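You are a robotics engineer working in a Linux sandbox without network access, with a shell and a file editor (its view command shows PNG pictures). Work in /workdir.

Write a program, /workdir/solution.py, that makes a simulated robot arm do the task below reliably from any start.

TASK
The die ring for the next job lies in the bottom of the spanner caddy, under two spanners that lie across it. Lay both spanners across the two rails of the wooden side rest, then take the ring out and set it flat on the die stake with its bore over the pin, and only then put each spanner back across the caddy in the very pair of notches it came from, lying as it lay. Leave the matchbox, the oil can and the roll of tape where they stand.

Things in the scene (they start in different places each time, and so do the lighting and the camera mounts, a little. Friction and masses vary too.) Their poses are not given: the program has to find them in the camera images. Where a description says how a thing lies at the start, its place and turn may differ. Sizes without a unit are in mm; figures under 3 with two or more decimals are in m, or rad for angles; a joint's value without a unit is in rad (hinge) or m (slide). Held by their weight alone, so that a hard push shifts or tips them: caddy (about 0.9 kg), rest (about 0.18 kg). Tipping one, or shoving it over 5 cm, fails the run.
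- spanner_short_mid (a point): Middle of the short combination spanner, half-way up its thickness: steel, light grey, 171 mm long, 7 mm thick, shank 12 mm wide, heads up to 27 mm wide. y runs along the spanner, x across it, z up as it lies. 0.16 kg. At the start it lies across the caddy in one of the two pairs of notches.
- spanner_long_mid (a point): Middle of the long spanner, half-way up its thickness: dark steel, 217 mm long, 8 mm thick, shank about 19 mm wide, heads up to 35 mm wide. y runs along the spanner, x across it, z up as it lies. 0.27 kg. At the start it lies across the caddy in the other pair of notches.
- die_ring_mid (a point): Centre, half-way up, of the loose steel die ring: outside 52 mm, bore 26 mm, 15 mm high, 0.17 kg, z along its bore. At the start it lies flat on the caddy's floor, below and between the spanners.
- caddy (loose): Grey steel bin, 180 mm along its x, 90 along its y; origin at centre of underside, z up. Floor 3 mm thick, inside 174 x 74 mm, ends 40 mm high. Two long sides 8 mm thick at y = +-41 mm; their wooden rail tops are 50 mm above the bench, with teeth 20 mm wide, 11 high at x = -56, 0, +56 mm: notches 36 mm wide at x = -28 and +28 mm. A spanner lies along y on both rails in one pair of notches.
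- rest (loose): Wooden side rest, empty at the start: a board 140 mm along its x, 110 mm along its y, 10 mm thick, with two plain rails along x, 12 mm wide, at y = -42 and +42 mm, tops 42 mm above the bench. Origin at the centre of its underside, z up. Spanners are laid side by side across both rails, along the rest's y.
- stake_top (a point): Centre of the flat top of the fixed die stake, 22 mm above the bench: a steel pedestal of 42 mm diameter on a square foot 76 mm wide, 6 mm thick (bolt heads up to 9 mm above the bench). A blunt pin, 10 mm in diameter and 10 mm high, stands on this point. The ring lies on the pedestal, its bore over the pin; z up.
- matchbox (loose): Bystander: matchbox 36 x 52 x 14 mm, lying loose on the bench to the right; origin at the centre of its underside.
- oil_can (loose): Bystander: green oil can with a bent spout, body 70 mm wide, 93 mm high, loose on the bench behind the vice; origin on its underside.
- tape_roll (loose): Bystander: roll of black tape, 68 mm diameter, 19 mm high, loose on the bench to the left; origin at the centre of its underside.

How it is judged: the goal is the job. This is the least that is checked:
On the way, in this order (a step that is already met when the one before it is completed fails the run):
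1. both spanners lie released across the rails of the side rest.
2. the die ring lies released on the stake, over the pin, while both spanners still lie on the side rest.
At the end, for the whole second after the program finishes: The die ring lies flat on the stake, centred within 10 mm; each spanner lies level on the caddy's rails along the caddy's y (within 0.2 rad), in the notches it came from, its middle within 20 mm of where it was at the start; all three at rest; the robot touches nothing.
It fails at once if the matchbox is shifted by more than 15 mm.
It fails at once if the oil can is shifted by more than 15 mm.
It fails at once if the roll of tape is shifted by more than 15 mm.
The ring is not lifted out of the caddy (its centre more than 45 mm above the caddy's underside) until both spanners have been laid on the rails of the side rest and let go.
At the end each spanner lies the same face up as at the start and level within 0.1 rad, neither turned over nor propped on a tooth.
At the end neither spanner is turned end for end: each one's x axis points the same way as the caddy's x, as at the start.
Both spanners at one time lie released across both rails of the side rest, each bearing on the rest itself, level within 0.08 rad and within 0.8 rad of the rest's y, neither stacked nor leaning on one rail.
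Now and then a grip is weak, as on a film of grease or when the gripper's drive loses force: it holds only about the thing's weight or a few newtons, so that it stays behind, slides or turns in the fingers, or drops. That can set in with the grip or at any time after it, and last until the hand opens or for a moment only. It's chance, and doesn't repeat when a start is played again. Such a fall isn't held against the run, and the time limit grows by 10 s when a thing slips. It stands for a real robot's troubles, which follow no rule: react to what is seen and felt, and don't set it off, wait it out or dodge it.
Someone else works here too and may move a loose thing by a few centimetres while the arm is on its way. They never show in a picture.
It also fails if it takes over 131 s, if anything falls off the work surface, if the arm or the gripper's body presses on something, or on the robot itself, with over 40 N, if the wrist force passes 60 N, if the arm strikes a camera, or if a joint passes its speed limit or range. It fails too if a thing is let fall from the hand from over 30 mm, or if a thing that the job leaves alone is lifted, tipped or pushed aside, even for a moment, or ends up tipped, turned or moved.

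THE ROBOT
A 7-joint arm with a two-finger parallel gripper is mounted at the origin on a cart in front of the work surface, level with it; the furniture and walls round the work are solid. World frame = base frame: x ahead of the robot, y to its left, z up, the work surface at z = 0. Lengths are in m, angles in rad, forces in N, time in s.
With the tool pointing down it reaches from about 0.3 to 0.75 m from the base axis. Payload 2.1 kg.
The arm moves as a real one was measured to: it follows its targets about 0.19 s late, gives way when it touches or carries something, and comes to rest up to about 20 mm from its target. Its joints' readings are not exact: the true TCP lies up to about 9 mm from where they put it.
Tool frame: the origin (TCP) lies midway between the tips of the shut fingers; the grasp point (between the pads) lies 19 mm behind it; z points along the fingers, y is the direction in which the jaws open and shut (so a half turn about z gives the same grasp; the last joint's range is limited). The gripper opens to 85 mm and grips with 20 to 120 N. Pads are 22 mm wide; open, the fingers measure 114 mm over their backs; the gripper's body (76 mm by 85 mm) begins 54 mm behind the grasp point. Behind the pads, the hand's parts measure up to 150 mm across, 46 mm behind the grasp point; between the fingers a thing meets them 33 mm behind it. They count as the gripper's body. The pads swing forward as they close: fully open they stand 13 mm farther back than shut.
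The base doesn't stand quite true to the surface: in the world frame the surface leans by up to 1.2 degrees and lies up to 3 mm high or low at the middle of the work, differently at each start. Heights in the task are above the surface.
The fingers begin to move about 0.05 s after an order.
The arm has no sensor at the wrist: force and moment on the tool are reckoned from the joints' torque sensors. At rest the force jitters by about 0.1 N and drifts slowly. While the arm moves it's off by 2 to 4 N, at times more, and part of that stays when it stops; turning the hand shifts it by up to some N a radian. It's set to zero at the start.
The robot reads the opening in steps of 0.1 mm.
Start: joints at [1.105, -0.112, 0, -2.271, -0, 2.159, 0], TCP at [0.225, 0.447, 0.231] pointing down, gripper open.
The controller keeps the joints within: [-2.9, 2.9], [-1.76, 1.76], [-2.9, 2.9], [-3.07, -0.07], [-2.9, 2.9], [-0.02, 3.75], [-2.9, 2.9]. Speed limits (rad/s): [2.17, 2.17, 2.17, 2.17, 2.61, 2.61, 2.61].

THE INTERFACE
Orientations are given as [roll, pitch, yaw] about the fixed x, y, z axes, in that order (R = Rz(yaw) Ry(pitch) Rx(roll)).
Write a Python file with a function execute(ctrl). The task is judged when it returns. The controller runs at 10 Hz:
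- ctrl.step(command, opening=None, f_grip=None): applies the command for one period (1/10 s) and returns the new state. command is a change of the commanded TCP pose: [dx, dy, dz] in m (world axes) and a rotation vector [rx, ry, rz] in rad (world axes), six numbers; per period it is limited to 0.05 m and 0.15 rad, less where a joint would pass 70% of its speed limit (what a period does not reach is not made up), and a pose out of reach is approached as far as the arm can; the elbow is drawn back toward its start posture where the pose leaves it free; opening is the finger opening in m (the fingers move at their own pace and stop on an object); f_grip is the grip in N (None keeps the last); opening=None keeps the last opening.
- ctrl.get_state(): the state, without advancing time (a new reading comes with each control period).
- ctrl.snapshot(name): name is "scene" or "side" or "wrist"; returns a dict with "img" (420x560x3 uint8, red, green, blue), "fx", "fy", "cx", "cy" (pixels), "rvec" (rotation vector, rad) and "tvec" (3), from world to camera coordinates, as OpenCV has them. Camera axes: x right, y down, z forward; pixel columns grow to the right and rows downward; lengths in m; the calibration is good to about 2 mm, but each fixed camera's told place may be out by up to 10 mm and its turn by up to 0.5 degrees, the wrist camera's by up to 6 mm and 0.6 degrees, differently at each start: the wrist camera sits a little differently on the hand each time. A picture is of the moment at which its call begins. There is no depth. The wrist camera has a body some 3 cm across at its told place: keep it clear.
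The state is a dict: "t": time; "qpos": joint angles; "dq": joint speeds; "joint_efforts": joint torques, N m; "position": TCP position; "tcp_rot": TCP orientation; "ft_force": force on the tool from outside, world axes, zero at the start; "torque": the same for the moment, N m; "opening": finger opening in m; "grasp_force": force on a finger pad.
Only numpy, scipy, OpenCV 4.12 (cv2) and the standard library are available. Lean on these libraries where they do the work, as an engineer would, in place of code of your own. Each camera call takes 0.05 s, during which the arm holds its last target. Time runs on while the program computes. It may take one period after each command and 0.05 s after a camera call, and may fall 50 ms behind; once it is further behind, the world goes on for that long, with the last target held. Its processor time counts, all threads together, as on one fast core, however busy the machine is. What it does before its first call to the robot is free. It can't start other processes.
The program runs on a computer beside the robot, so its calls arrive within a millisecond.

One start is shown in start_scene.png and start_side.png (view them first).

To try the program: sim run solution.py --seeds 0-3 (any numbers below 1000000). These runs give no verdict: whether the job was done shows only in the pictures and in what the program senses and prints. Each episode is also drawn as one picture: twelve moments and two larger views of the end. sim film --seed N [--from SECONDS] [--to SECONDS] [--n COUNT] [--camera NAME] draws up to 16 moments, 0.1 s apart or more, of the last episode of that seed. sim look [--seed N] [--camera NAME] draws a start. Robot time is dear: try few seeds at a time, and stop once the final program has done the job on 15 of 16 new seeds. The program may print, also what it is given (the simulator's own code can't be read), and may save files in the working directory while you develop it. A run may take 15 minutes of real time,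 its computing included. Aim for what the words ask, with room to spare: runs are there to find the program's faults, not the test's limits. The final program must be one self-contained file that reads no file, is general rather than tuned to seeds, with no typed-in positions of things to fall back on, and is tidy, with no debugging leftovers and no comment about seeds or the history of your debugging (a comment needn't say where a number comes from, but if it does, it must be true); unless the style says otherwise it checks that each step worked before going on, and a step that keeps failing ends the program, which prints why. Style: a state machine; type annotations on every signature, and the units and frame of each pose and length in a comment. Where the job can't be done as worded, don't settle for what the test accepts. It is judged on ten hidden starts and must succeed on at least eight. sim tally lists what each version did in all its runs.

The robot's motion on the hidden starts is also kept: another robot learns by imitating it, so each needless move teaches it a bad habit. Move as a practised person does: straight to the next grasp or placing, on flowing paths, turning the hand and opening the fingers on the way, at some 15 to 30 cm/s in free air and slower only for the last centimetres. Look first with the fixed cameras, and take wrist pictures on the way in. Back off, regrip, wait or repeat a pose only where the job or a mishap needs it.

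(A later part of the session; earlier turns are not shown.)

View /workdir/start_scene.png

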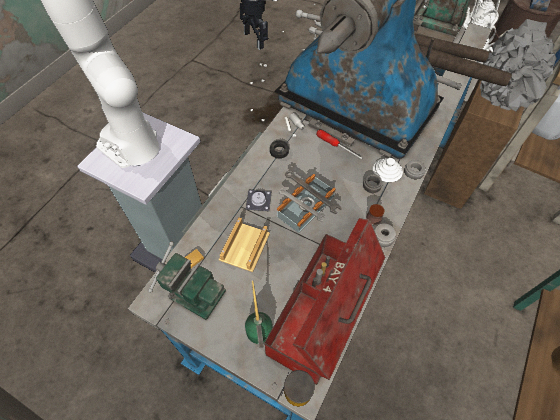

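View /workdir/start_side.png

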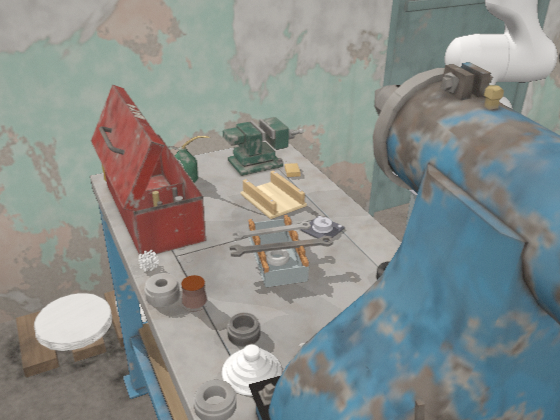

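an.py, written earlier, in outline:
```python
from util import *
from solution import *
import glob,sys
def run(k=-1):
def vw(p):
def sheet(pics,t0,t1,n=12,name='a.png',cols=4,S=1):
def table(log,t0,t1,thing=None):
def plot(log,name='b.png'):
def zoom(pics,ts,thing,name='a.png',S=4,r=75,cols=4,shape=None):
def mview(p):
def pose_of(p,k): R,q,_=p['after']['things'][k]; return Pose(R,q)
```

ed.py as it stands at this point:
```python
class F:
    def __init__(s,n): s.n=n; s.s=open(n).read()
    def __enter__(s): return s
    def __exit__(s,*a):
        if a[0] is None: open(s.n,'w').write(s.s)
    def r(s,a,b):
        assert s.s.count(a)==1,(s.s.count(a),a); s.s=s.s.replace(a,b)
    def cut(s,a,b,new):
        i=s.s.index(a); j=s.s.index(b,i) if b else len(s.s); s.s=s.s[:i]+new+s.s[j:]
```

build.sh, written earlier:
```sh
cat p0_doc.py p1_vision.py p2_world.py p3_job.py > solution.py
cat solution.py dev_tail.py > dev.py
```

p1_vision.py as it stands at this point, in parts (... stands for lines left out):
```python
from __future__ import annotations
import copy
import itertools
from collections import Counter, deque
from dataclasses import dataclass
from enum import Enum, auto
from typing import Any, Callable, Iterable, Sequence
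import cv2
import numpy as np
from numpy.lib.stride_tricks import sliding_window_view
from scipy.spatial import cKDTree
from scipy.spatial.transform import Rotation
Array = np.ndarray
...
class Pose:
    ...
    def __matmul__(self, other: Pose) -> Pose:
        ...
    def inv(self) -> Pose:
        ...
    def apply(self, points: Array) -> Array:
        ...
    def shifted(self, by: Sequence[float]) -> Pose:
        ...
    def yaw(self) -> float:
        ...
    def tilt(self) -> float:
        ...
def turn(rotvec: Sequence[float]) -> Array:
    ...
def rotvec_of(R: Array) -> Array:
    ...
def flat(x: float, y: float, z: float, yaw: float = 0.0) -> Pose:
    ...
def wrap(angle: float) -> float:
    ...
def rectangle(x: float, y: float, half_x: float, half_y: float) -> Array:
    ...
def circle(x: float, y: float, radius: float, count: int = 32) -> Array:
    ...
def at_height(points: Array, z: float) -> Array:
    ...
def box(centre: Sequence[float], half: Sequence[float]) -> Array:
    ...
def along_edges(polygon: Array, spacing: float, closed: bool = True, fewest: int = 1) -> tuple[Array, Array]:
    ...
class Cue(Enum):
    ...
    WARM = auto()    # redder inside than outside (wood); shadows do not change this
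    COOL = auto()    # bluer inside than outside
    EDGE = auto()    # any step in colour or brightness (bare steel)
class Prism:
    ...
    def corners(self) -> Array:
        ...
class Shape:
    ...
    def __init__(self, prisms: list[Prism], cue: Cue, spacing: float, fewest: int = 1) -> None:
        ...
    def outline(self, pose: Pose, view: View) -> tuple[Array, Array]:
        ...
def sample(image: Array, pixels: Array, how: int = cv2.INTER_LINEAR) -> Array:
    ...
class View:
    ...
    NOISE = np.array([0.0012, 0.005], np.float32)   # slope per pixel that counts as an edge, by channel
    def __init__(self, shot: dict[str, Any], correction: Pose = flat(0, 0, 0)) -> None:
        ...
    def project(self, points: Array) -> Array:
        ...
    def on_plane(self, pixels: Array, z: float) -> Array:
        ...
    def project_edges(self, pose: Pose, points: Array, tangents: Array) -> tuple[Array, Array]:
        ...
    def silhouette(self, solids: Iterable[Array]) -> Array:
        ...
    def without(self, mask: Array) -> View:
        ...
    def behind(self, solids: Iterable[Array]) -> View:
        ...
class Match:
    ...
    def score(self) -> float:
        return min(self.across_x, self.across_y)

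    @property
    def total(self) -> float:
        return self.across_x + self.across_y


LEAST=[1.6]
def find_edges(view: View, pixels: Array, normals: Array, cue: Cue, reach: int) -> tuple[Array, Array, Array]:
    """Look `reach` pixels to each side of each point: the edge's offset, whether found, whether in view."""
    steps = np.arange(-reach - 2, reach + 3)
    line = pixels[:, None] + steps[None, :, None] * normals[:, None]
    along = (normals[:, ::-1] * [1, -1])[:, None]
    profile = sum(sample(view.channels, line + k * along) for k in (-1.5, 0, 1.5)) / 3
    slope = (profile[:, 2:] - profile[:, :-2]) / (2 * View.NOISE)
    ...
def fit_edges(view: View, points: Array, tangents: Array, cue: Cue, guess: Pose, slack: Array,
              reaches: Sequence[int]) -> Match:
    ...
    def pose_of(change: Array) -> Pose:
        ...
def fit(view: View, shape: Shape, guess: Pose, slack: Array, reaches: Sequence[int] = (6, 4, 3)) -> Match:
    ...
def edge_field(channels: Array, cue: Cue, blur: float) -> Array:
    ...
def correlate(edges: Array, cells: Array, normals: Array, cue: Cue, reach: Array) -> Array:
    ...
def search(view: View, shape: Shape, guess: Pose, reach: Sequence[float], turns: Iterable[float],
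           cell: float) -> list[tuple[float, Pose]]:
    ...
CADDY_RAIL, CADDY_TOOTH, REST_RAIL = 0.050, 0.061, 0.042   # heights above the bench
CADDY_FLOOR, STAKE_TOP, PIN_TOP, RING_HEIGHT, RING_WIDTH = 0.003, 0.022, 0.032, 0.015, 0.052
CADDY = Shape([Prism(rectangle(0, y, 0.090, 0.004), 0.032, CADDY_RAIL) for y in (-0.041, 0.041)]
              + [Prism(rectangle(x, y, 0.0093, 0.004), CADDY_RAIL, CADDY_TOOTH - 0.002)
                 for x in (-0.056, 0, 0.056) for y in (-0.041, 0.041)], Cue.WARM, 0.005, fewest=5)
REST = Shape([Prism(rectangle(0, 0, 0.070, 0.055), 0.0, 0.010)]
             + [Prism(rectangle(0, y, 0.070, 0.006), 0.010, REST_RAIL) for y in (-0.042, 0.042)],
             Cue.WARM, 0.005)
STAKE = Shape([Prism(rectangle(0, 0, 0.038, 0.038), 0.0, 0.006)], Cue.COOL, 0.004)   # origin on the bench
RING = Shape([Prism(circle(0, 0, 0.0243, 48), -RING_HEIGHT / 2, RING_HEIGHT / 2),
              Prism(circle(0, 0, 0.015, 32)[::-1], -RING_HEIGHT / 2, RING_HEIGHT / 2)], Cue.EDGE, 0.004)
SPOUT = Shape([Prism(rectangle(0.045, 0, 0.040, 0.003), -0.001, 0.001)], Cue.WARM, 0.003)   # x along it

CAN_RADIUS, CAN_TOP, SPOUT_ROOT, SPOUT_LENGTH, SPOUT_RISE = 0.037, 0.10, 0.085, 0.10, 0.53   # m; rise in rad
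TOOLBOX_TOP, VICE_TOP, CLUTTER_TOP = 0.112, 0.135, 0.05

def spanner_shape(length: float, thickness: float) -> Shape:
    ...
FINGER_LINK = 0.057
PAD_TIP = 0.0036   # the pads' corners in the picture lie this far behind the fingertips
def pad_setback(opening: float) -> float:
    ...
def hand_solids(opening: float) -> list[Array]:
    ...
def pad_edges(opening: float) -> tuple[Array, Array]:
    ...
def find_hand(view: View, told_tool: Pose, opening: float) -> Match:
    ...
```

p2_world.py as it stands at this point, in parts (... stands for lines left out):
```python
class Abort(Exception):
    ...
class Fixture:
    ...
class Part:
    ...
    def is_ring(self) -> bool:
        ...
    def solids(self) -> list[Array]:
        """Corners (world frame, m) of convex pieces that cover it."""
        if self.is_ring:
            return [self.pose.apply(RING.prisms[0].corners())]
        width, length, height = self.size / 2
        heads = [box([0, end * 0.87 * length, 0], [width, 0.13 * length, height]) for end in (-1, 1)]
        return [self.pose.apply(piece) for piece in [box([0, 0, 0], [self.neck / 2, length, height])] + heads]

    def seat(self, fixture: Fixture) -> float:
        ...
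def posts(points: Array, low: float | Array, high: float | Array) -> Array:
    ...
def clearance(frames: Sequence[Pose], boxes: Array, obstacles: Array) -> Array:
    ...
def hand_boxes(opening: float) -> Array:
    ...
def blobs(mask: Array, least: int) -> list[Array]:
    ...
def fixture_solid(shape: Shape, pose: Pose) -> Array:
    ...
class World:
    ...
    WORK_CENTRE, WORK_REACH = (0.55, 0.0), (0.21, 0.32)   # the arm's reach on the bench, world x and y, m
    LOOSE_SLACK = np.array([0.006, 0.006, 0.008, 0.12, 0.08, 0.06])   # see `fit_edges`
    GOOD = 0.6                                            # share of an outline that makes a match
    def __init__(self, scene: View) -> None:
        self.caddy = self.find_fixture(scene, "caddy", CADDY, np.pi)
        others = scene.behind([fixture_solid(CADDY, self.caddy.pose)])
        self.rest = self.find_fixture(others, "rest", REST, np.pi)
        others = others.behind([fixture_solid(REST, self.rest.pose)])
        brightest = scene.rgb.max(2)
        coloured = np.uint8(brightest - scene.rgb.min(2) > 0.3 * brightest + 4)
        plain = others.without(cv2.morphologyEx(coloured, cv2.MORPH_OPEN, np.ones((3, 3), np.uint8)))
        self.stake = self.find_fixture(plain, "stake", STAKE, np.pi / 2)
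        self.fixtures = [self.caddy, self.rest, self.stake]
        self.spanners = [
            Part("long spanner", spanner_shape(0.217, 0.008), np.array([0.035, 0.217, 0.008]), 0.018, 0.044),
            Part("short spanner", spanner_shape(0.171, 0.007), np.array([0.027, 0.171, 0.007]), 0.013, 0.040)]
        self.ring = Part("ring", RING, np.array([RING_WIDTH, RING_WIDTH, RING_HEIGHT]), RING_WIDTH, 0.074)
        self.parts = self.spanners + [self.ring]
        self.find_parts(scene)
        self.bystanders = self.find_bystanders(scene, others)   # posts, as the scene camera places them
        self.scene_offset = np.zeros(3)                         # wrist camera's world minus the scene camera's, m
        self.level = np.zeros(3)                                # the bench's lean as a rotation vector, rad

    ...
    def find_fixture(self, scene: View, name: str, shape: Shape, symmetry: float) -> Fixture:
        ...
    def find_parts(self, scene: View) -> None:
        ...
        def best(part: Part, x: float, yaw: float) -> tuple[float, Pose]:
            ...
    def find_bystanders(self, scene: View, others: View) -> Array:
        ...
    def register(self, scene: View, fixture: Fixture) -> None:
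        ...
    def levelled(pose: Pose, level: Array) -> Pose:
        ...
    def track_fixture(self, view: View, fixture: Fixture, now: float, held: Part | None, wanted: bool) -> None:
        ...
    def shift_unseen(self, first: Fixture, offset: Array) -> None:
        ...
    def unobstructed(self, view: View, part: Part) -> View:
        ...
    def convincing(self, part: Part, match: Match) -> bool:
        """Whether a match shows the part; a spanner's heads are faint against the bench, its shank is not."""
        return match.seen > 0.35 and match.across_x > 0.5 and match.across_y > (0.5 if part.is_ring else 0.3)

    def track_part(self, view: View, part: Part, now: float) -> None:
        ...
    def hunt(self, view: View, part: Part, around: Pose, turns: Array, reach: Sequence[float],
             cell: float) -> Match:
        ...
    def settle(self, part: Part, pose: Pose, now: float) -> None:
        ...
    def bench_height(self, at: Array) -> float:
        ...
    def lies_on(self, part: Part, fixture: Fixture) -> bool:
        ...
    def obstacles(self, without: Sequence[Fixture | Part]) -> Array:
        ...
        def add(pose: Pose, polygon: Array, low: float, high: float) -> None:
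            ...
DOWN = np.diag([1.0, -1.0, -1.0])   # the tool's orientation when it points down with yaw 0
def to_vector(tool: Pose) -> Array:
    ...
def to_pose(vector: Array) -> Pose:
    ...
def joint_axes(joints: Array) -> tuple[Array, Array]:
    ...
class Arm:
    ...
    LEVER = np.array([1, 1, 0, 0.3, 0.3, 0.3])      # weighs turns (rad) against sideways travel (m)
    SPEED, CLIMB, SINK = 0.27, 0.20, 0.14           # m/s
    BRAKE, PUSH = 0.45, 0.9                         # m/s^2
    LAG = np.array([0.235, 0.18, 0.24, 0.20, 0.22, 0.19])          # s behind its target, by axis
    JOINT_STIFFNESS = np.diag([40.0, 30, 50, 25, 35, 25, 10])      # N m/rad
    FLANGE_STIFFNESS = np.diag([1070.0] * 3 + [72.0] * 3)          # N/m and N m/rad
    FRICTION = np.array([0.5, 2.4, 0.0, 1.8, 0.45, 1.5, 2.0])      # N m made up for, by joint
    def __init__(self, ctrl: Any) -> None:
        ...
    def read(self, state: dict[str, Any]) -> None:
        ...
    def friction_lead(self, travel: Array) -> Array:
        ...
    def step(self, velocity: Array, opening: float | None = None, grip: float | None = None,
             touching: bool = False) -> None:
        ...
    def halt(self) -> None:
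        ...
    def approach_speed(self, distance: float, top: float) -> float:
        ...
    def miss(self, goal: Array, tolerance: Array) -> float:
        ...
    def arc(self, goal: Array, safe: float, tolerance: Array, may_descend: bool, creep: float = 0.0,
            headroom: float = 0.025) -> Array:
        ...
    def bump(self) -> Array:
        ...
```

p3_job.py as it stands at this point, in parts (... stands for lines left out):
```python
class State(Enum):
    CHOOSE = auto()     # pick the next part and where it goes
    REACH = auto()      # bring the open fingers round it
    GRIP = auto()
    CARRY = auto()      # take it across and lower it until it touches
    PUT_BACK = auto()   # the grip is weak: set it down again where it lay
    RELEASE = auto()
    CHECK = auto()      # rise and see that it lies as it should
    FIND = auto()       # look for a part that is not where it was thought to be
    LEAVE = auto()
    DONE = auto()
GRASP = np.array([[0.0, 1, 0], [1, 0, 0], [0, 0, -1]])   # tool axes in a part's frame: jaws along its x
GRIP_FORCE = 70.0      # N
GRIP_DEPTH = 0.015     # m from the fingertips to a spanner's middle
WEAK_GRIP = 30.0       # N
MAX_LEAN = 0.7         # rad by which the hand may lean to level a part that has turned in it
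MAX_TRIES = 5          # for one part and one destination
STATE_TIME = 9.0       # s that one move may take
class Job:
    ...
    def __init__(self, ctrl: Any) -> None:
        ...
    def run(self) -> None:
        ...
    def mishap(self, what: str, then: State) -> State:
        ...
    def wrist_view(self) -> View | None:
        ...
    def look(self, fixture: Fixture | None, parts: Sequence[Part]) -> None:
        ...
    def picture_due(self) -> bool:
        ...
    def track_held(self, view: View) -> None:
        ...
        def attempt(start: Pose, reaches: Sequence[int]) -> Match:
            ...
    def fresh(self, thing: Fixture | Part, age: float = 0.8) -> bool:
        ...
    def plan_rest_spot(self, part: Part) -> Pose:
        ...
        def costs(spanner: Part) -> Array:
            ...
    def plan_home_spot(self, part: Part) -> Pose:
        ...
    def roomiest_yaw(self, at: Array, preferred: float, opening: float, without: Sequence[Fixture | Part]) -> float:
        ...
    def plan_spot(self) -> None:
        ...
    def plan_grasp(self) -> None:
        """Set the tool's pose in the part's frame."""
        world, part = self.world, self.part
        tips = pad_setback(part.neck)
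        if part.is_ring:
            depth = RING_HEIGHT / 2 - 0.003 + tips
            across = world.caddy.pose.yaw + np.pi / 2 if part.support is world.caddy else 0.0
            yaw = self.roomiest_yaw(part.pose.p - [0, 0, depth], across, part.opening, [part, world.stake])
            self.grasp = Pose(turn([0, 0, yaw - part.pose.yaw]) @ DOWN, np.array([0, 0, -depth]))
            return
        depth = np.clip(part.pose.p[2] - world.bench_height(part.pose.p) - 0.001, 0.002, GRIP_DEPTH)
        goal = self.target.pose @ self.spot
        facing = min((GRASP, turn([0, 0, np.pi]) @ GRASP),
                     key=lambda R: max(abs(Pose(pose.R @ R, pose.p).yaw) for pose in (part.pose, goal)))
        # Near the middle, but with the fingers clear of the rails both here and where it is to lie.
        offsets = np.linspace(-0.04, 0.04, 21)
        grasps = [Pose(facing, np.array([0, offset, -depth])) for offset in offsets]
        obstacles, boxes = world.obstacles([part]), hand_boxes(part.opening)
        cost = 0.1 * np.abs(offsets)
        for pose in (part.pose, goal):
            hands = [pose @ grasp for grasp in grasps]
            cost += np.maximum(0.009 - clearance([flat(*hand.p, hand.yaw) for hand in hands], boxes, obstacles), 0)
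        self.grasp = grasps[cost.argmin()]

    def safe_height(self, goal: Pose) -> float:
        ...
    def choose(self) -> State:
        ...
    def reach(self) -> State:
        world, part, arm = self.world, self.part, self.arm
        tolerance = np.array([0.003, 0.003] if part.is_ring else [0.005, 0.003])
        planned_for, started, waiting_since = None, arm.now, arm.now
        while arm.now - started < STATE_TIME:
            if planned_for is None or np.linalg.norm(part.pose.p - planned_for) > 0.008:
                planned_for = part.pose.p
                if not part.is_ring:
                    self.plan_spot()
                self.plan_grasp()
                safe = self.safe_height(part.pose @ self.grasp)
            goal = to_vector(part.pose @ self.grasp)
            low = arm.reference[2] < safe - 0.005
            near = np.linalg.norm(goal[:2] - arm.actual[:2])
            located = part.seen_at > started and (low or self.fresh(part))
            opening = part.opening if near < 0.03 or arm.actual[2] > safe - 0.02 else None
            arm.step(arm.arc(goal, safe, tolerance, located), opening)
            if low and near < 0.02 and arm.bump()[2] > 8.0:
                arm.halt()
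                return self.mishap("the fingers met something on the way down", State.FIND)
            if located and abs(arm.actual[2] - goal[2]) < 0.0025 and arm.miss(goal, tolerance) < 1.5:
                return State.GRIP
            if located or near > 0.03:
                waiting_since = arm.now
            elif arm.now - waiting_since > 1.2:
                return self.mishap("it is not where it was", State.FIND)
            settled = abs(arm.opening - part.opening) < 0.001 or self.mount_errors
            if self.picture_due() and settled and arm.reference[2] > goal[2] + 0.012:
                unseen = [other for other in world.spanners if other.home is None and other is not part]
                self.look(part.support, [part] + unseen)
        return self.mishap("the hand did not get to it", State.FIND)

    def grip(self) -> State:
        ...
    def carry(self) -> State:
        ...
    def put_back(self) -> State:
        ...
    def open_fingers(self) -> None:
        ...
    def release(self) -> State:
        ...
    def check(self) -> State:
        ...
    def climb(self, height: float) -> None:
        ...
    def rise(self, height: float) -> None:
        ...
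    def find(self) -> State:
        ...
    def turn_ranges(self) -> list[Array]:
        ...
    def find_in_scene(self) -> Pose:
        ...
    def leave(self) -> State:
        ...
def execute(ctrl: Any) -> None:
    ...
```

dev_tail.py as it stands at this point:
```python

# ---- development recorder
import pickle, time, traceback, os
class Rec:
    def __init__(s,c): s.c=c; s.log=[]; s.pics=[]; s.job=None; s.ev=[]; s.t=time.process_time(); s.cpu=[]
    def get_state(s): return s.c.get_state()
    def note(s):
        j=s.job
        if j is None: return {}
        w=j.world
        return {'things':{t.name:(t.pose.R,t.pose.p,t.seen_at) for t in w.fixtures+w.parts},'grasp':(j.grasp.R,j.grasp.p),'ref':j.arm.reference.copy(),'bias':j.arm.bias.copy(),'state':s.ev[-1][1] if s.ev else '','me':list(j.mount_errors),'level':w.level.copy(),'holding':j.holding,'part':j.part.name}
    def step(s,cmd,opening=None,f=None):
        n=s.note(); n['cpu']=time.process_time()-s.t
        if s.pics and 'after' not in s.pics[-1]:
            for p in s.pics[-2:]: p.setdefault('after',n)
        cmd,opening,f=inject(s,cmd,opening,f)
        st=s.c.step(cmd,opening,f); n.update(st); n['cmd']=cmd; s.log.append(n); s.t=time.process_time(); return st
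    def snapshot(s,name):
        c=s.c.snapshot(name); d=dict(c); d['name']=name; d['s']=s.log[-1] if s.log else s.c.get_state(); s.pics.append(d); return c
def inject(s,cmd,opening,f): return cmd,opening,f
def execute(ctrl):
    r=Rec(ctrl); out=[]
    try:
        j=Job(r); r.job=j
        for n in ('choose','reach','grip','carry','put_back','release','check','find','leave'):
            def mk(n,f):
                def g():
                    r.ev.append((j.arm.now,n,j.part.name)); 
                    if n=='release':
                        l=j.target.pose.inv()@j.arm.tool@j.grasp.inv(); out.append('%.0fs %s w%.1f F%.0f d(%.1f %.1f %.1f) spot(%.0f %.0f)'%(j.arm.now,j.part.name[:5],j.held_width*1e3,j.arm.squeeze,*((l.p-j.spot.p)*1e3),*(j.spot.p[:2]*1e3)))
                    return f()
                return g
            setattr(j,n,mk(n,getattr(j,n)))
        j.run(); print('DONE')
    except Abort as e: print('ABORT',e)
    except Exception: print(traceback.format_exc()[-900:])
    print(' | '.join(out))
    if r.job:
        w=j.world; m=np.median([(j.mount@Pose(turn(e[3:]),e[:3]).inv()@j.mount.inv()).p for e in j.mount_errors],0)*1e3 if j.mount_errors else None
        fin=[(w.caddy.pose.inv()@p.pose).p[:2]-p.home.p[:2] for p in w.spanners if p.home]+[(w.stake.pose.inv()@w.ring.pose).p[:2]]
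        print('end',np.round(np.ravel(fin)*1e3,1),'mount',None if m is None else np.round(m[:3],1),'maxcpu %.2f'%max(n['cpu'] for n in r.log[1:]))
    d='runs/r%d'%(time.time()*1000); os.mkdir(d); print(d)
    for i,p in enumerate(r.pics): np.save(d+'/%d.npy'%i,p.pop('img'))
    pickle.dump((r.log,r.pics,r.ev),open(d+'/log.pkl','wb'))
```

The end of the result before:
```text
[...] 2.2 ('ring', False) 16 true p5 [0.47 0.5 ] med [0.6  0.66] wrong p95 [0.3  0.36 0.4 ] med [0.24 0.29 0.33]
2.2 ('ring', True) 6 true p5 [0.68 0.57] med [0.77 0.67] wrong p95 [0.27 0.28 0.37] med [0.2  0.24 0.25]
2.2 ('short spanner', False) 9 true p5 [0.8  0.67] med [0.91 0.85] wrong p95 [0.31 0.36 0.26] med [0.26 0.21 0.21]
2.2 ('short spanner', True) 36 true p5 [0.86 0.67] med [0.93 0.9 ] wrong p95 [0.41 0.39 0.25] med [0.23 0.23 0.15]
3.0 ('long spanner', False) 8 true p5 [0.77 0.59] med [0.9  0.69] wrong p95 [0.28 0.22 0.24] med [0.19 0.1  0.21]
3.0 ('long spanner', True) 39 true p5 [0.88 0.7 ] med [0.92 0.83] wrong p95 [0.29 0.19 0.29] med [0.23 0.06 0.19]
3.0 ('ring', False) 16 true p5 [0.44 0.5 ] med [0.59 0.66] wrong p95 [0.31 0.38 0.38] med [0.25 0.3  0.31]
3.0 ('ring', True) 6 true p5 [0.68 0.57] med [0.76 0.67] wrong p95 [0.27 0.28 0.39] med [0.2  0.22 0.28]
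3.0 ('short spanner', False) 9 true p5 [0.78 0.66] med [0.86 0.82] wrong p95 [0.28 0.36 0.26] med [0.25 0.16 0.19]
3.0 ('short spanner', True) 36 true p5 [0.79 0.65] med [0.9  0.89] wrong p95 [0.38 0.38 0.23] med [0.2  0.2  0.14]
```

```bash
cd /workdir; cat >> t13.py <<'E'
solution.LEAST[0]=2.5
cs=[c for c in cases if c[0]=='ring']; R=[]
import itertools
for ro,zt,zb,rb,zbb in itertools.product((.0235,.024,.0245,.025),(.004,.0055,.007),(-.0075,-.006),(.0148,.0153),(-.0075,-.006)):
  S=Shape([Prism(circle(0,0,ro,48),zb,zt),Prism(circle(0,0,rb,32)[::-1],zbb,.0075)],Cue.EDGE,.004)
  sc=[fit(v,S,c,np.array([.004,.004,.002,.01,.01,.01])) for k,h,v,c in cs]
  R.append((np.mean([m.total/2 for m in sc]),min(m.score for m in sc),ro,zt,zb,rb,zbb,np.mean([m.pose.p[2]-c[3].p[2] for m,c in zip(sc,cs)])))
np.set_printoptions(precision=4); print(np.array(sorted(R)[::-1][:8]))
E
OMP_NUM_THREADS=1 python3 t13.py | tail -8; python3 -c "
from an import *
log,pics,ev=run(-1); table(log,17.2,18,'ring'); table(log,20.3,21.4,'ring'); table(log,25.8,26.7,'ring')"
```

```text
[[ 0.7427  0.4598  0.025   0.004  -0.0075  0.0148 -0.006   0.0015]
 [ 0.7421  0.4513  0.025   0.004  -0.006   0.0148 -0.006   0.0016]
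 [ 0.7412  0.4534  0.025   0.004  -0.0075  0.0148 -0.0075  0.0015]
 [ 0.7402  0.4828  0.025   0.004  -0.006   0.0148 -0.0075  0.0017]
 [ 0.7239  0.4622  0.025   0.004  -0.0075  0.0153 -0.0075  0.0008]
 [ 0.7219  0.4241  0.025   0.004  -0.0075  0.0153 -0.006   0.0008]
 [ 0.7211  0.4588  0.025   0.0055 -0.006   0.0148 -0.006   0.0012]
 [ 0.7206  0.4271  0.0245  0.004  -0.006   0.0153 -0.0075  0.    ]]
17.28 reach [598.4 -59.2  15.1] [ 8.4  1.7 -7.5] [-3.5 -0.4  0.9] 74.0 0 [605.4 -57.    5.9] 0.2
17.38 reach [602.3 -58.3  10.1] [ 4.5  0.8 -2.5] [-3.3  0.1 -1. ] 74.0 0 [605.4 -57.    5.9] 0.3
17.48 reach [607.6 -58.8  10.2] [ -0.8   1.3 -10.2] [-3.2  0.7  0.1] 74.0 0 [605.4 -57.    5.9] 0.4
17.58 reach [610.5 -59.2   9.8] [-3.7  1.7 -9.8] [-3.4  0.8  0.8] 74.0 0 [605.4 -57.    5.9] 0.6
17.68 reach [610.8 -58.9   6.5] [-3.9  1.5 -6.5] [-3.6  0.5 -0.3] 74.0 0 [605.4 -57.    5.9] 0.6
17.78 reach [610.4 -58.8   3.3] [-3.6  1.3 -4.9] [-6.3  2.3 10.7] 74.0 5 [605.4 -57.    5.9] 0.8
17.88 find [610.7 -58.8   3.5] [-0.2  0.   8.9] [-4.9  2.   6.5] 74.0 2 [605.4 -57.    5.9] 0.8
17.98 find [610.5 -58.9   5. ] [-0.   0.1 25.5] [-5.   1.2 -1.2] 74.0 0 [605.4 -57.    5.9] 0.9
20.38 reach [600.6 -58.5  35.8] [  7.    0.8 -21.2] [-0.8  0.9  1.9] 74.0 0 [606.2 -57.1   5.3] 0.1
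20.48 reach [599.6 -58.4  23.4] [ 8.1  0.9 -8.9] [-4.  -0.2  0.1] 74.0 0 [606.2 -57.1   5.3] 0.2
20.63 reach [605.2 -59.4  17.3] [ 1.6  2.6 -2.8] [-3.7 -1.6  0.6] 74.0 0 [605.3 -56.4   6.7] 0.1
20.73 reach [608.4 -59.5  17.6] [ -1.7   2.8 -15.3] [-5.2 -0.   1.2] 74.0 0 [605.3 -56.4   6.7] 0.2
20.83 reach [610.3 -59.2  16.3] [ -3.6   2.4 -16.8] [-4.  -0.6  1.1] 74.0 0 [605.3 -56.4   6.7] 0.4
20.93 reach [609.4 -58.8  10.1] [ -2.6   2.  -10.7] [-2.6  0.4  1.8] 74.0 0 [605.3 -56.4   6.7] 0.4
21.03 reach [607.7 -58.    3.4] [-1.   1.3 -4.3] [-3.4 -0.1  0.4] 74.0 0 [605.3 -56.4   6.7] 0.6
21.13 reach [608.5 -57.8   2.6] [-1.8  1.1 -3.5] [-4.3 -1.5  2.9] 74.0 1 [605.3 -56.4   6.7] 0.6
21.23 reach [608.5 -57.8   2.6] [-1.8  1.1 -3.5] [-4.1 -1.6  2.6] 74.0 1 [605.3 -56.4   6.7] 0.8
21.33 reach [608.4 -57.8   2.6] [-1.7  1.1 -3.5] [-4.5 -1.4  3.1] 74.0 1 [605.3 -56.4   6.7] 0.9
25.83 reach [608.  -57.5   1.7] [-1.3  0.8 -2.6] [-5.6 -3.9 17.8] 74.0 8 [605.3 -56.4   6.7] 5.4
25.93 reach [608.  -57.5   1.7] [-1.3  0.8 -2.6] [-5.6 -3.8 18. ] 74.0 8 [605.3 -56.4   6.7] 5.4
26.03 reach [608.1 -57.4   1.7] [-1.3  0.7 -2.6] [-5.6 -4.1 18.3] 74.0 9 [605.3 -56.4   6.7] 5.6
26.13 reach [608.  -57.4   1.7] [-1.3  0.7 -2.6] [-5.7 -4.2 18.3] 74.0 9 [605.3 -56.4   6.7] 5.6
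26.23 reach [608.  -57.4   1.6] [-1.3  0.7 -2.5] [-5.5 -4.3 18.6] 74.0 9 [605.3 -56.4   6.7] 5.8
26.33 grip [608.6 -55.7   2.6] [-1.9 -1.  -3.5] [-7.   1.7 25.1] 68.4 13 [605.3 -56.4   6.7] 5.9
26.43 grip [610.8 -49.4   5.6] [-4.1 -7.3 -6.4] [-9.2 -0.2 25.4] 53.8 13 [605.3 -56.4   6.7] 5.9
26.53 grip [611.8 -46.4   6.7] [ -5.1 -10.3  -7.6] [-5.5 -1.9 20.5] 48.5 82 [605.3 -56.4   6.7] 6.1
26.63 grip [611.7 -46.5   6.6] [ -5.  -10.3  -7.5] [-5.6 -1.5 20. ] 48.5 82 [605.3 -56.4   6.7] 6.1
```

```bash
cd /workdir; python3 - <<'E'
from ed import F
with F('p1_vision.py') as f:
    f.r("LEAST=[1.6]\n",""); f.r("LEAST[0]","2.5")
    f.cut("RING = Shape(","SPOUT = ",'''# The ring's edges as they show in a picture: its rims are rounded.
RING = Shape([Prism(circle(0, 0, 0.0248, 48), -RING_HEIGHT / 2, 0.004),
              Prism(circle(0, 0, 0.0149, 32)[::-1], -0.0065, RING_HEIGHT / 2)], Cue.EDGE, 0.004)
''')
with F('p2_world.py') as f:
    f.r("return [self.pose.apply(RING.prisms[0].corners())]","return [self.pose.apply(Prism(circle(0, 0, RING_WIDTH / 2), -RING_HEIGHT / 2, RING_HEIGHT / 2).corners())]")
    f.r("RING_HEIGHT]), RING_WIDTH, 0.074)","RING_HEIGHT]), 0.050, 0.074)")
    f.r("        return match.seen > 0.35 and match.across_x > 0.5 and match.across_y > (0.5 if part.is_ring else 0.3)","        if part.is_ring:\n            return match.seen > 0.35 and match.score > 0.4 and match.total > 1.0\n        return match.seen > 0.35 and match.across_x > 0.55 and match.across_y > 0.35")
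with F('p3_job.py') as f:
    f.r('''            if low and near < 0.02 and arm.bump()[2] > 8.0:
                arm.halt()
''','''            if low and near < 0.02 and arm.velocity[2] <= 0 and (arm.bump()[2] > 8.0 or arm.squeeze > 2.5):
                arm.halt()
                if part.support is None and arm.actual[2] - goal[2] < 0.008 and self.lies_low(part):
                    # The fingertips are on what it lies on: grip from just above that.
                    swing = pad_setback(arm.opening) - pad_setback(part.neck)
                    part.pose = part.pose.shifted([0, 0, arm.actual[2] - goal[2] + swing + 0.001])
                    return State.GRIP
''')
    f.r("part.support is None and arm.actual[2] - goal[2] < 0.008 and self.lies_low(part)","arm.actual[2] - goal[2] < 0.008 and self.grasp.p[2] > -0.01")
with F('dev_tail.py') as f:
    f.r("w%.1f F%.0f d(%.1f %.1f %.1f) spot(%.0f %.0f)'%(j.arm.now,j.part.name[:5],j.held_width*1e3,j.arm.squeeze,","g(%.0f %.0f %.2f) d(%.1f %.1f %.1f) spot(%.0f %.0f)'%(j.arm.now,j.part.name[:1],*(j.grasp.inv().p[[0,2]]*1e3),np.pi-j.grasp.tilt,")
E
sh build.sh; cat > go.sh <<'E'
sim run ${2:-dev.py} --seeds $1 | grep -v "drawn, picture" | sed 's/(forces smoothed.*limit)//; s/ of it while the program computed//' | grep -v "printed:"
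E
sh go.sh 1-5
```

```text
seed 1: ran (30.71 s, 0.16 s)
  peaks : {'wrist_N': 9.24, 'joint_speed': 0.45}
    DONE
    7s s g(2 -14 0.00) d(1.1 3.0 -1.0) spot(-12 0) | 12s l g(0 -14 0.05) d(-0.2 -3.2 -0.8) spot(44 0) | 18s r g(1 -10 0.02) d(-0.4 0.2 5.4) spot(0 0) | 23s l g(-0 -12 0.05) d(1.5 -0.4 -2.1) spot(26 1) | 29s s g(0 -16 0.02) d(1.2 -0.5 -2.2) spot(-29 2)
    end [ 2.7  0.1  1.8 -0.3 -2.6  6.1] mount [ 3.2  2.8 -0.3] maxcpu 0.09
    runs/r1799219430525
seed 2: ran (33.78 s, 0.18 s)
  peaks : {'wrist_N': 11.02, 'joint_speed': 0.36}; upsets: ['rest was moved 19 mm at 5.0 s']
    7.6 s: long spanner: it came down on something
    17.0 s: ring: the grip has gone weak
    DONE
    9s l g(2 -10 0.07) d(0.8 -2.4 8.1) spot(4 -28) | 14s s g(-9 -11 0.01) d(-1.7 -2.6 -2.9) spot(-52 -28) | 22s r g(-5 -7 0.03) d(-0.7 -0.3 6.0) spot(0 0) | 27s s g(-9 -15 0.03) d(3.1 -3.5 -1.6) spot(27 4) | 32s l g(-15 -15 0.07) d(0.1 -3.3 -0.4) spot(-28 1)
    end [-0.6 -2.   3.8 -2.6 -1.6  4.9] mount [ 5.4 -2.   1.8] maxcpu 0.09
    runs/r1799219516625
seed 3: ran (34.13 s, 0.28 s)
  peaks : {'wrist_N': 12.7, 'joint_speed': 0.39}; upsets: ['rest was moved 25 mm at 1.4 s']
    DONE
    7s l g(-1 -13 0.05) d(0.7 -1.4 -1.0) spot(-12 0) | 14s s g(-0 -15 0.02) d(0.3 0.2 -1.0) spot(44 0) | 20s r g(-1 -9 0.00) d(0.1 -2.3 5.4) spot(0 0) | 25s s g(-2 -16 0.03) d(-1.2 0.5 -1.6) spot(28 -3) | 32s l g(-1 -15 0.05) d(-0.5 0.1 -2.4) spot(-29 -2)
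    end [-0.  -0.3 -0.4  0.6 -0.7  3.5] mount [ 0.6 -1.4 -1.5] maxcpu 0.10
    runs/r1799219439774
seed 4: ran (31.89 s, 0.19 s)
  peaks : {'wrist_N': 13.89, 'joint_speed': 0.36}
    17.9 s: ring: it came down on something
    DONE
    7s s g(2 -18 0.00) d(-0.5 1.0 1.1) spot(-44 0) | 12s l g(1 -16 0.07) d(-0.7 0.5 -0.7) spot(12 0) | 19s r g(-5 -9 0.01) d(-2.2 1.0 6.2) spot(0 0) | 25s s g(1 -16 0.00) d(-0.6 5.7 -0.9) spot(-30 3) | 30s l g(0 -15 0.05) d(-0.6 -2.6 -1.2) spot(28 -5)
    end [-0.3 -1.8 -2.4  6.5 -2.2  5.9] mount [-0.5 -1.3  4.3] maxcpu 0.12
    runs/r1799219447796
seed 5: ran (31.92 s, 0.23 s)
  peaks : {'wrist_N': 13.7, 'joint_speed': 0.41}
    18.3 s: ring: it came down on something
    DONE
    7s l g(-9 -11 0.04) d(-2.2 0.0 -0.1) spot(4 -21) | 12s s g(0 -13 0.00) d(-0.0 0.8 -1.3) spot(-52 0) | 20s r g(-4 -5 0.01) d(3.3 -0.9 6.1) spot(0 0) | 25s l g(-4 -15 0.06) d(0.9 -4.5 -2.1) spot(-28 -4) | 30s s g(1 -16 0.01) d(1.9 1.4 -3.1) spot(30 -4)
    end [ 0.4 -3.4  1.7  2.2  4.7  3.5] mount [-3.2 -2.7  3.1] maxcpu 0.13
    runs/r1799219544810
5 run
```

```bash
cd /workdir; cat > t14.py <<'E'
from an import *
import collections
np.set_printoptions(precision=1)
out=[]; acc=collections.defaultdict(list); PED=Shape([Prism(circle(0,0,.021,32),.006,.022)],Cue.EDGE,.004)
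for r in range(-5,0):
  log,pics,ev=run(r); t=[e[0] for e in ev if e[2]=='ring' and e[1]=='release'][-1]
  for p in pics:
    if p['name']!='wrist' or not p.get('after',{}).get('me'): continue
    a=p['after']; tt=p['s']['t']
    if a['things']['stake'][2]>=tt-.01 and r in(-5,-2): print(r,'%.1f'%tt,p['s']['position']*1e3,'stake',pose_of(p,'stake').p*1e3,'caddy z %.1f rest %.1f'%(pose_of(p,'caddy').p[2]*1e3,pose_of(p,'rest').p[2]*1e3),'lev',a['level']*1e3,'held',Pose(*a['grasp']).inv().p*1e3)
    for k in ('long spanner','short spanner'):
      if a['things'][k][2]>=tt-.01 and not a['holding']:
        v=mview(p); c=pose_of(p,k); m=fit(v,SH[k],c,np.array([.004,.004,.01,.2,.005,.05])); d=c.inv()@m.pose
        acc[k].append([d.p[2]*1e3,rotvec_of(d.R)[0]*1e3])
  p=min((p for p in pics if p['name']=='wrist'),key=lambda p:abs(p['s']['t']-t-1.0)); v=vw(p); s=pose_of(p,'stake')
  c=np.clip(np.int32(v.project(s.p))-65,0,290); im=cv2.resize(np.array(p['img'][c[1]:c[1]+130,c[0]:c[0]+130]),None,fx=3,fy=3,interpolation=cv2.INTER_CUBIC)
  p=min((p for p in pics if p['name']=='wrist' and p['after']['things']['stake'][2]>=p['s']['t']-.01),key=lambda p:abs(p['s']['t']-t+1.5)); v=vw(p); s=pose_of(p,'stake')
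  c=np.clip(np.int32(v.project(s.p))-65,0,290); im2=cv2.resize(np.array(p['img'][c[1]:c[1]+130,c[0]:c[0]+130]),None,fx=3,fy=3,interpolation=cv2.INTER_CUBIC)
  for S in (STAKE,PED):
    for u in v.project(s.apply(S.outline(s,v)[0])): cv2.circle(im2,tuple(np.int32((u-c+.5)*3)),1,(255,0,0),-1)
  out.append(np.vstack([im,im2]))
for k in acc: print(k,np.percentile(acc[k],[25,50,75],0))
save('a.png',np.hstack(out))
log,pics,ev=run(-1); p=[p for p in pics if p['after']['holding'] and p['after']['part'][0]=='l' and p['name']=='wrist']
o=[]
for k,h in (('long spanner','l'),('short spanner','s')):
 for r in (-1,-4):
  log,pics,ev=run(r); p=[p for p in pics if p['after']['holding'] and p['after']['part'][0]==h and p['name']=='wrist'][4]
  v=vw(p); c=pose_of(p,k); im=cv2.resize(np.array(p['img'][0:220,230:350]),None,fx=4,fy=4,interpolation=cv2.INTER_CUBIC)
  for u in v.project(c.apply(SH[k].outline(c,v)[0])): cv2.circle(im,tuple(np.int32((u-[230,0]+.5)*4)),1,(255,0,0),-1)
  o.append(im)
save('b.png',np.hstack(o))
E
OMP_NUM_THREADS=1 python3 t14.py
```

View /workdir/a.png

View /workdir/b.png

```text
-5 16.0 [593.7 -55.   91.1] stake [429.8 -59.3  -0.9] caddy z 1.9 rest 1.7 lev [ -8.9 -12.    0. ] held [ 1.1  0.  -9.5]
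-5 16.3 [532.6 -52.1  84.9] stake [431.5 -56.2   0.1] caddy z 1.9 rest 1.7 lev [ -8.9 -12.    0. ] held [ 0.9  0.  -9.8]
-5 16.5 [468.2 -56.6  82.1] stake [431.8 -52.7   0.7] caddy z 1.9 rest 1.7 lev [ -8.9 -12.    0. ] held [ 0.9  0.  -9.8]
-5 16.8 [434.8 -56.6  80. ] stake [432.3 -50.9   1.2] caddy z 1.9 rest 1.7 lev [ -8.9 -12.    0. ] held [ 0.9  0.  -9.8]
-5 17.0 [429.1 -53.1  55. ] stake [432.5 -50.    1.5] caddy z 1.9 rest 1.7 lev [ -8.9 -12.    0. ] held [ 0.9  0.  -9.8]
-5 17.3 [427.4 -50.8  31.5] stake [432.5 -49.4   1.9] caddy z 1.9 rest 1.7 lev [ -8.9 -12.    0. ] held [ 0.9  0.  -9.8]
-5 18.1 [430.8 -48.8  35.8] stake [432.3 -49.9   1.7] caddy z 1.9 rest 1.7 lev [ -8.9 -12.    0. ] held [  0.   0. -15.]
-2 20.2 [619.2 -13.9  17.5] stake [ 509.4 -170.4   -2. ] caddy z 3.0 rest 2.9 lev [  7.8 -35.1   0. ] held [-3.7  0.  -3.3]
-2 20.4 [620.9 -13.5  59.7] stake [ 509.5 -170.8   -2.3] caddy z 3.0 rest 2.9 lev [  7.8 -35.1   0. ] held [-3.7  0.  -3.3]
-2 20.7 [615.3 -19.4  94. ] stake [ 509.3 -171.4   -3.8] caddy z 3.0 rest 2.9 lev [  7.8 -35.1   0. ] held [-4.1 -0.2 -6.1]
-2 20.9 [579.8 -73.9  90.2] stake [ 507.4 -170.2   -4.6] caddy z 3.0 rest 2.9 lev [  7.8 -35.1   0. ] held [-4.6 -0.1 -7. ]
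-2 21.2 [ 540.8 -137.6   87.8] stake [ 505.5 -167.1   -3.8] caddy z 3.0 rest 2.9 lev [  7.8 -35.1   0. ] held [-4.7 -0.1 -7. ]
-2 21.4 [ 517.2 -165.6   87.7] stake [ 504.7 -165.7   -3.3] caddy z 3.0 rest 2.9 lev [  7.8 -35.1   0. ] held [-4.7 -0.1 -7.1]
-2 21.7 [ 510.7 -167.4   67.5] stake [ 504.8 -165.1   -3. ] caddy z 3.0 rest 2.9 lev [  7.8 -35.1   0. ] held [-4.7 -0.1 -7. ]
-2 21.9 [ 506.5 -165.4   33.3] stake [ 504.8 -164.4   -2.4] caddy z 3.0 rest 2.9 lev [  7.8 -35.1   0. ] held [-4.7 -0.1 -7. ]
-2 22.8 [ 508.4 -164.1   35.4] stake [ 504.8 -164.5   -1.9] caddy z 3.0 rest 2.9 lev [  7.8 -35.1   0. ] held [-12.   0. -15.]
long spanner [[ -3.5 -49.5]
 [ -1.9 -34.3]
 [ -0.4  -1.7]]
short spanner [[ -4.9 -44.1]
 [ -2.8 -14.5]
 [ -0.9  14.9]]
```

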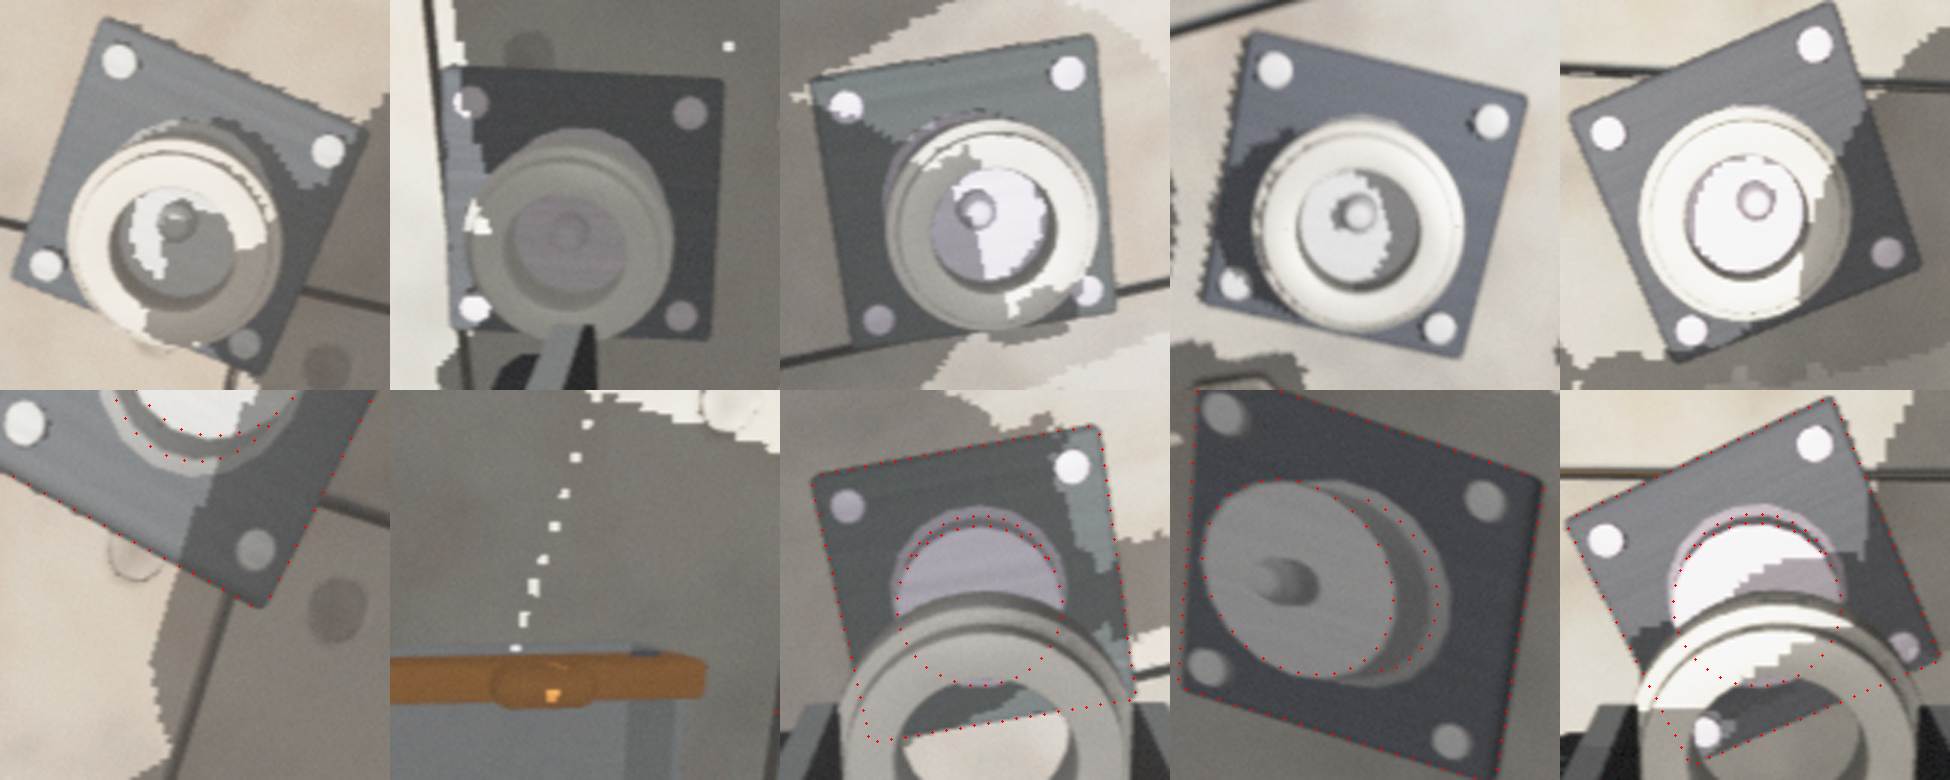

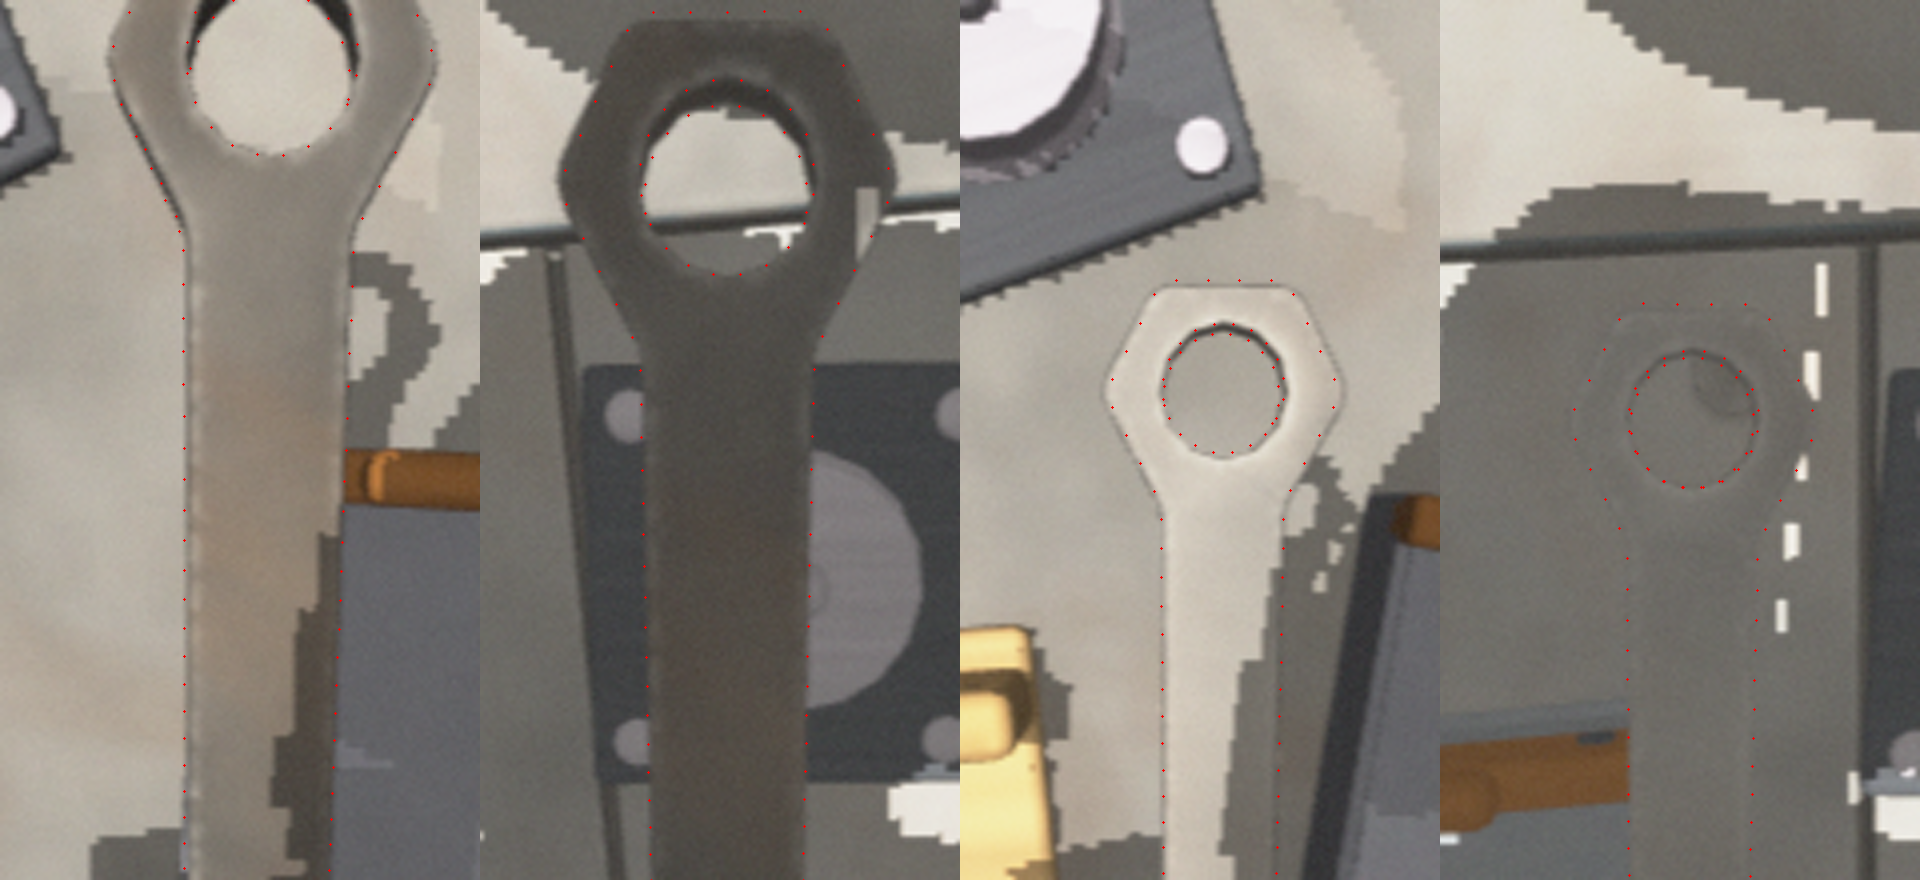

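```bash
cd /workdir; cat > t15.py <<'E'
from an import *
import collections
np.set_printoptions(precision=2)
cases=collections.defaultdict(list)
for r in range(-5,0):
  log,pics,ev=run(r)
  g=[n for a,n in zip(log,log[1:]) if n['holding'] and not a['holding']]
  print([(n['part'][0],round(Pose(*n['grasp']).inv().p[2]*1e3,1)) for n in g])
  for p in pics:
    if p['name']!='wrist' or not p.get('after',{}).get('me'): continue
    a=p['after']; tt=p['s']['t']
    for k in ('long spanner','short spanner','ring'):
      if a['things'][k][2]>=tt-.01:
        v=mview(p); c=pose_of(p,k)
        if a['holding'] and a['part']==k:
          if k=='ring': continue
          n=[n for n in g if n['t']<=tt+.01][-1]; T=v.told@MOUNT.inv(); G=Pose(*n['grasp']).inv(); now=T.inv()@c
          c=T@Pose(G.R,np.array([now.p[0],now.p[1],G.p[2]]))
        elif k=='ring' and c.p[2]<.02: v=v.behind(pose_of(p,'caddy').apply(q.corners()) for q in CADDY.prisms)
        cases[k].append((v,c))
def sp(x,L,t):
    half=np.array([[x[0],x[1]],[x[2],x[3]],[x[4],x[5]],[x[4],x[8]],[x[9],x[10]],[14.5,103],[11,108.5],[8.5,107],[8.5,97]])*L/217
    outer=np.vstack([half,[[0,95.5*L/217]],half[::-1]*[-1,1]]); bore=circle(0,x[6]*L/217,x[7]*L/217,20)[::-1]
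    return [Prism(q,-t/2,t/2) for q in (outer,bore)]
def rg(x): return [Prism(circle(0,0,x[0]/1e3,48),x[1]/1e3,x[2]/1e3),Prism(circle(0,0,x[3]/1e3,32)[::-1],x[4]/1e3,x[5]/1e3)]
x0=np.array([8,-108.5,15.3,-95,8.2,-81,-95.5,8,79,17,90.5])
for k,mk,x in (('long spanner',lambda x:sp(x,.217,.008),x0.copy()),('short spanner',lambda x:sp(x,.171,.007),x0.copy()),('ring',rg,np.array([25.3,-7.5,4,15.2,-6.5,7.5]))):
  for it in range(4):
    S=Shape(mk(x),Cue.EDGE,.003); Sd=[Shape(mk(x+1e-3*e),Cue.EDGE,.003) for e in np.eye(len(x))]; H=np.eye(len(x))*3; b=np.zeros(len(x)); sc=[]
    for i,(v,c) in enumerate(cases[k]):
      m=fit(v,S,c,np.array([.003,.003,1e-4,1e-3,1e-3,.03])); cases[k][i]=(v,m.pose); sc.append([m.across_x,m.across_y])
      P,T=S.outline(m.pose,v); px,n=v.project_edges(m.pose,P,T); o,f,_=find_edges(v,px,n,Cue.EDGE,3); J=[]
      for s in Sd:
        Q=s.outline(m.pose,v)[0]; J.append(np.sum((v.project(m.pose.apply(Q))-px)*n,1)*1e3 if len(Q)==len(P) else 0*o)
      J=np.array(J).T; w=f/(1+o**2)**2
      Jp=np.stack([np.sum((v.project(m.pose.apply(P+d))-px)*n,1) for d in np.eye(3)[:2]*1e-3],1); J=J-Jp@np.linalg.solve(Jp.T*w@Jp+1e-6*np.eye(2),Jp.T*w@J)
      H+=J.T*w@J; b+=J.T*w@o
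    x=x+np.linalg.solve(H,b)
  print(k,len(sc),x,np.mean(sc,0),np.percentile(sc,5,0))
E
OMP_NUM_THREADS=1 python3 t15.py
```

```text
[('s', np.float64(-16.0)), ('l', np.float64(-16.4)), ('r', np.float64(-5.5)), ('l', np.float64(-13.9)), ('s', np.float64(-16.7))]
[('l', np.float64(-16.6)), ('s', np.float64(-16.3)), ('r', np.float64(-5.1)), ('s', np.float64(-17.0)), ('l', np.float64(-16.5))]
[('s', np.float64(-17.4)), ('l', np.float64(-18.9)), ('r', np.float64(-5.5)), ('s', np.float64(-16.0)), ('l', np.float64(-16.4))]
[('l', np.float64(-16.8)), ('s', np.float64(-13.5)), ('r', np.float64(-4.1)), ('r', np.float64(-3.3)), ('s', np.float64(-16.5)), ('l', np.float64(-15.7))]
[('l', np.float64(-13.0)), ('s', np.float64(-14.1)), ('r', np.float64(-0.5)), ('l', np.float64(-15.9)), ('s', np.float64(-16.9))]
long spanner 151 [   8.97 -108.72   15.91  -95.39    8.12  -81.06  -96.12    8.15   79.78   17.75   91.24] [0.91 0.85] [0.7  0.63]
short spanner 139 [   8.55 -108.14   15.73  -95.59    7.97  -81.28  -95.68    8.18   80.07   17.46   92.14] [0.92 0.89] [0.75 0.79]
ring 28 [25.88 -5.26  3.81 15.12 -5.81  8.31] [0.9  0.88] [0.83 0.79]
```

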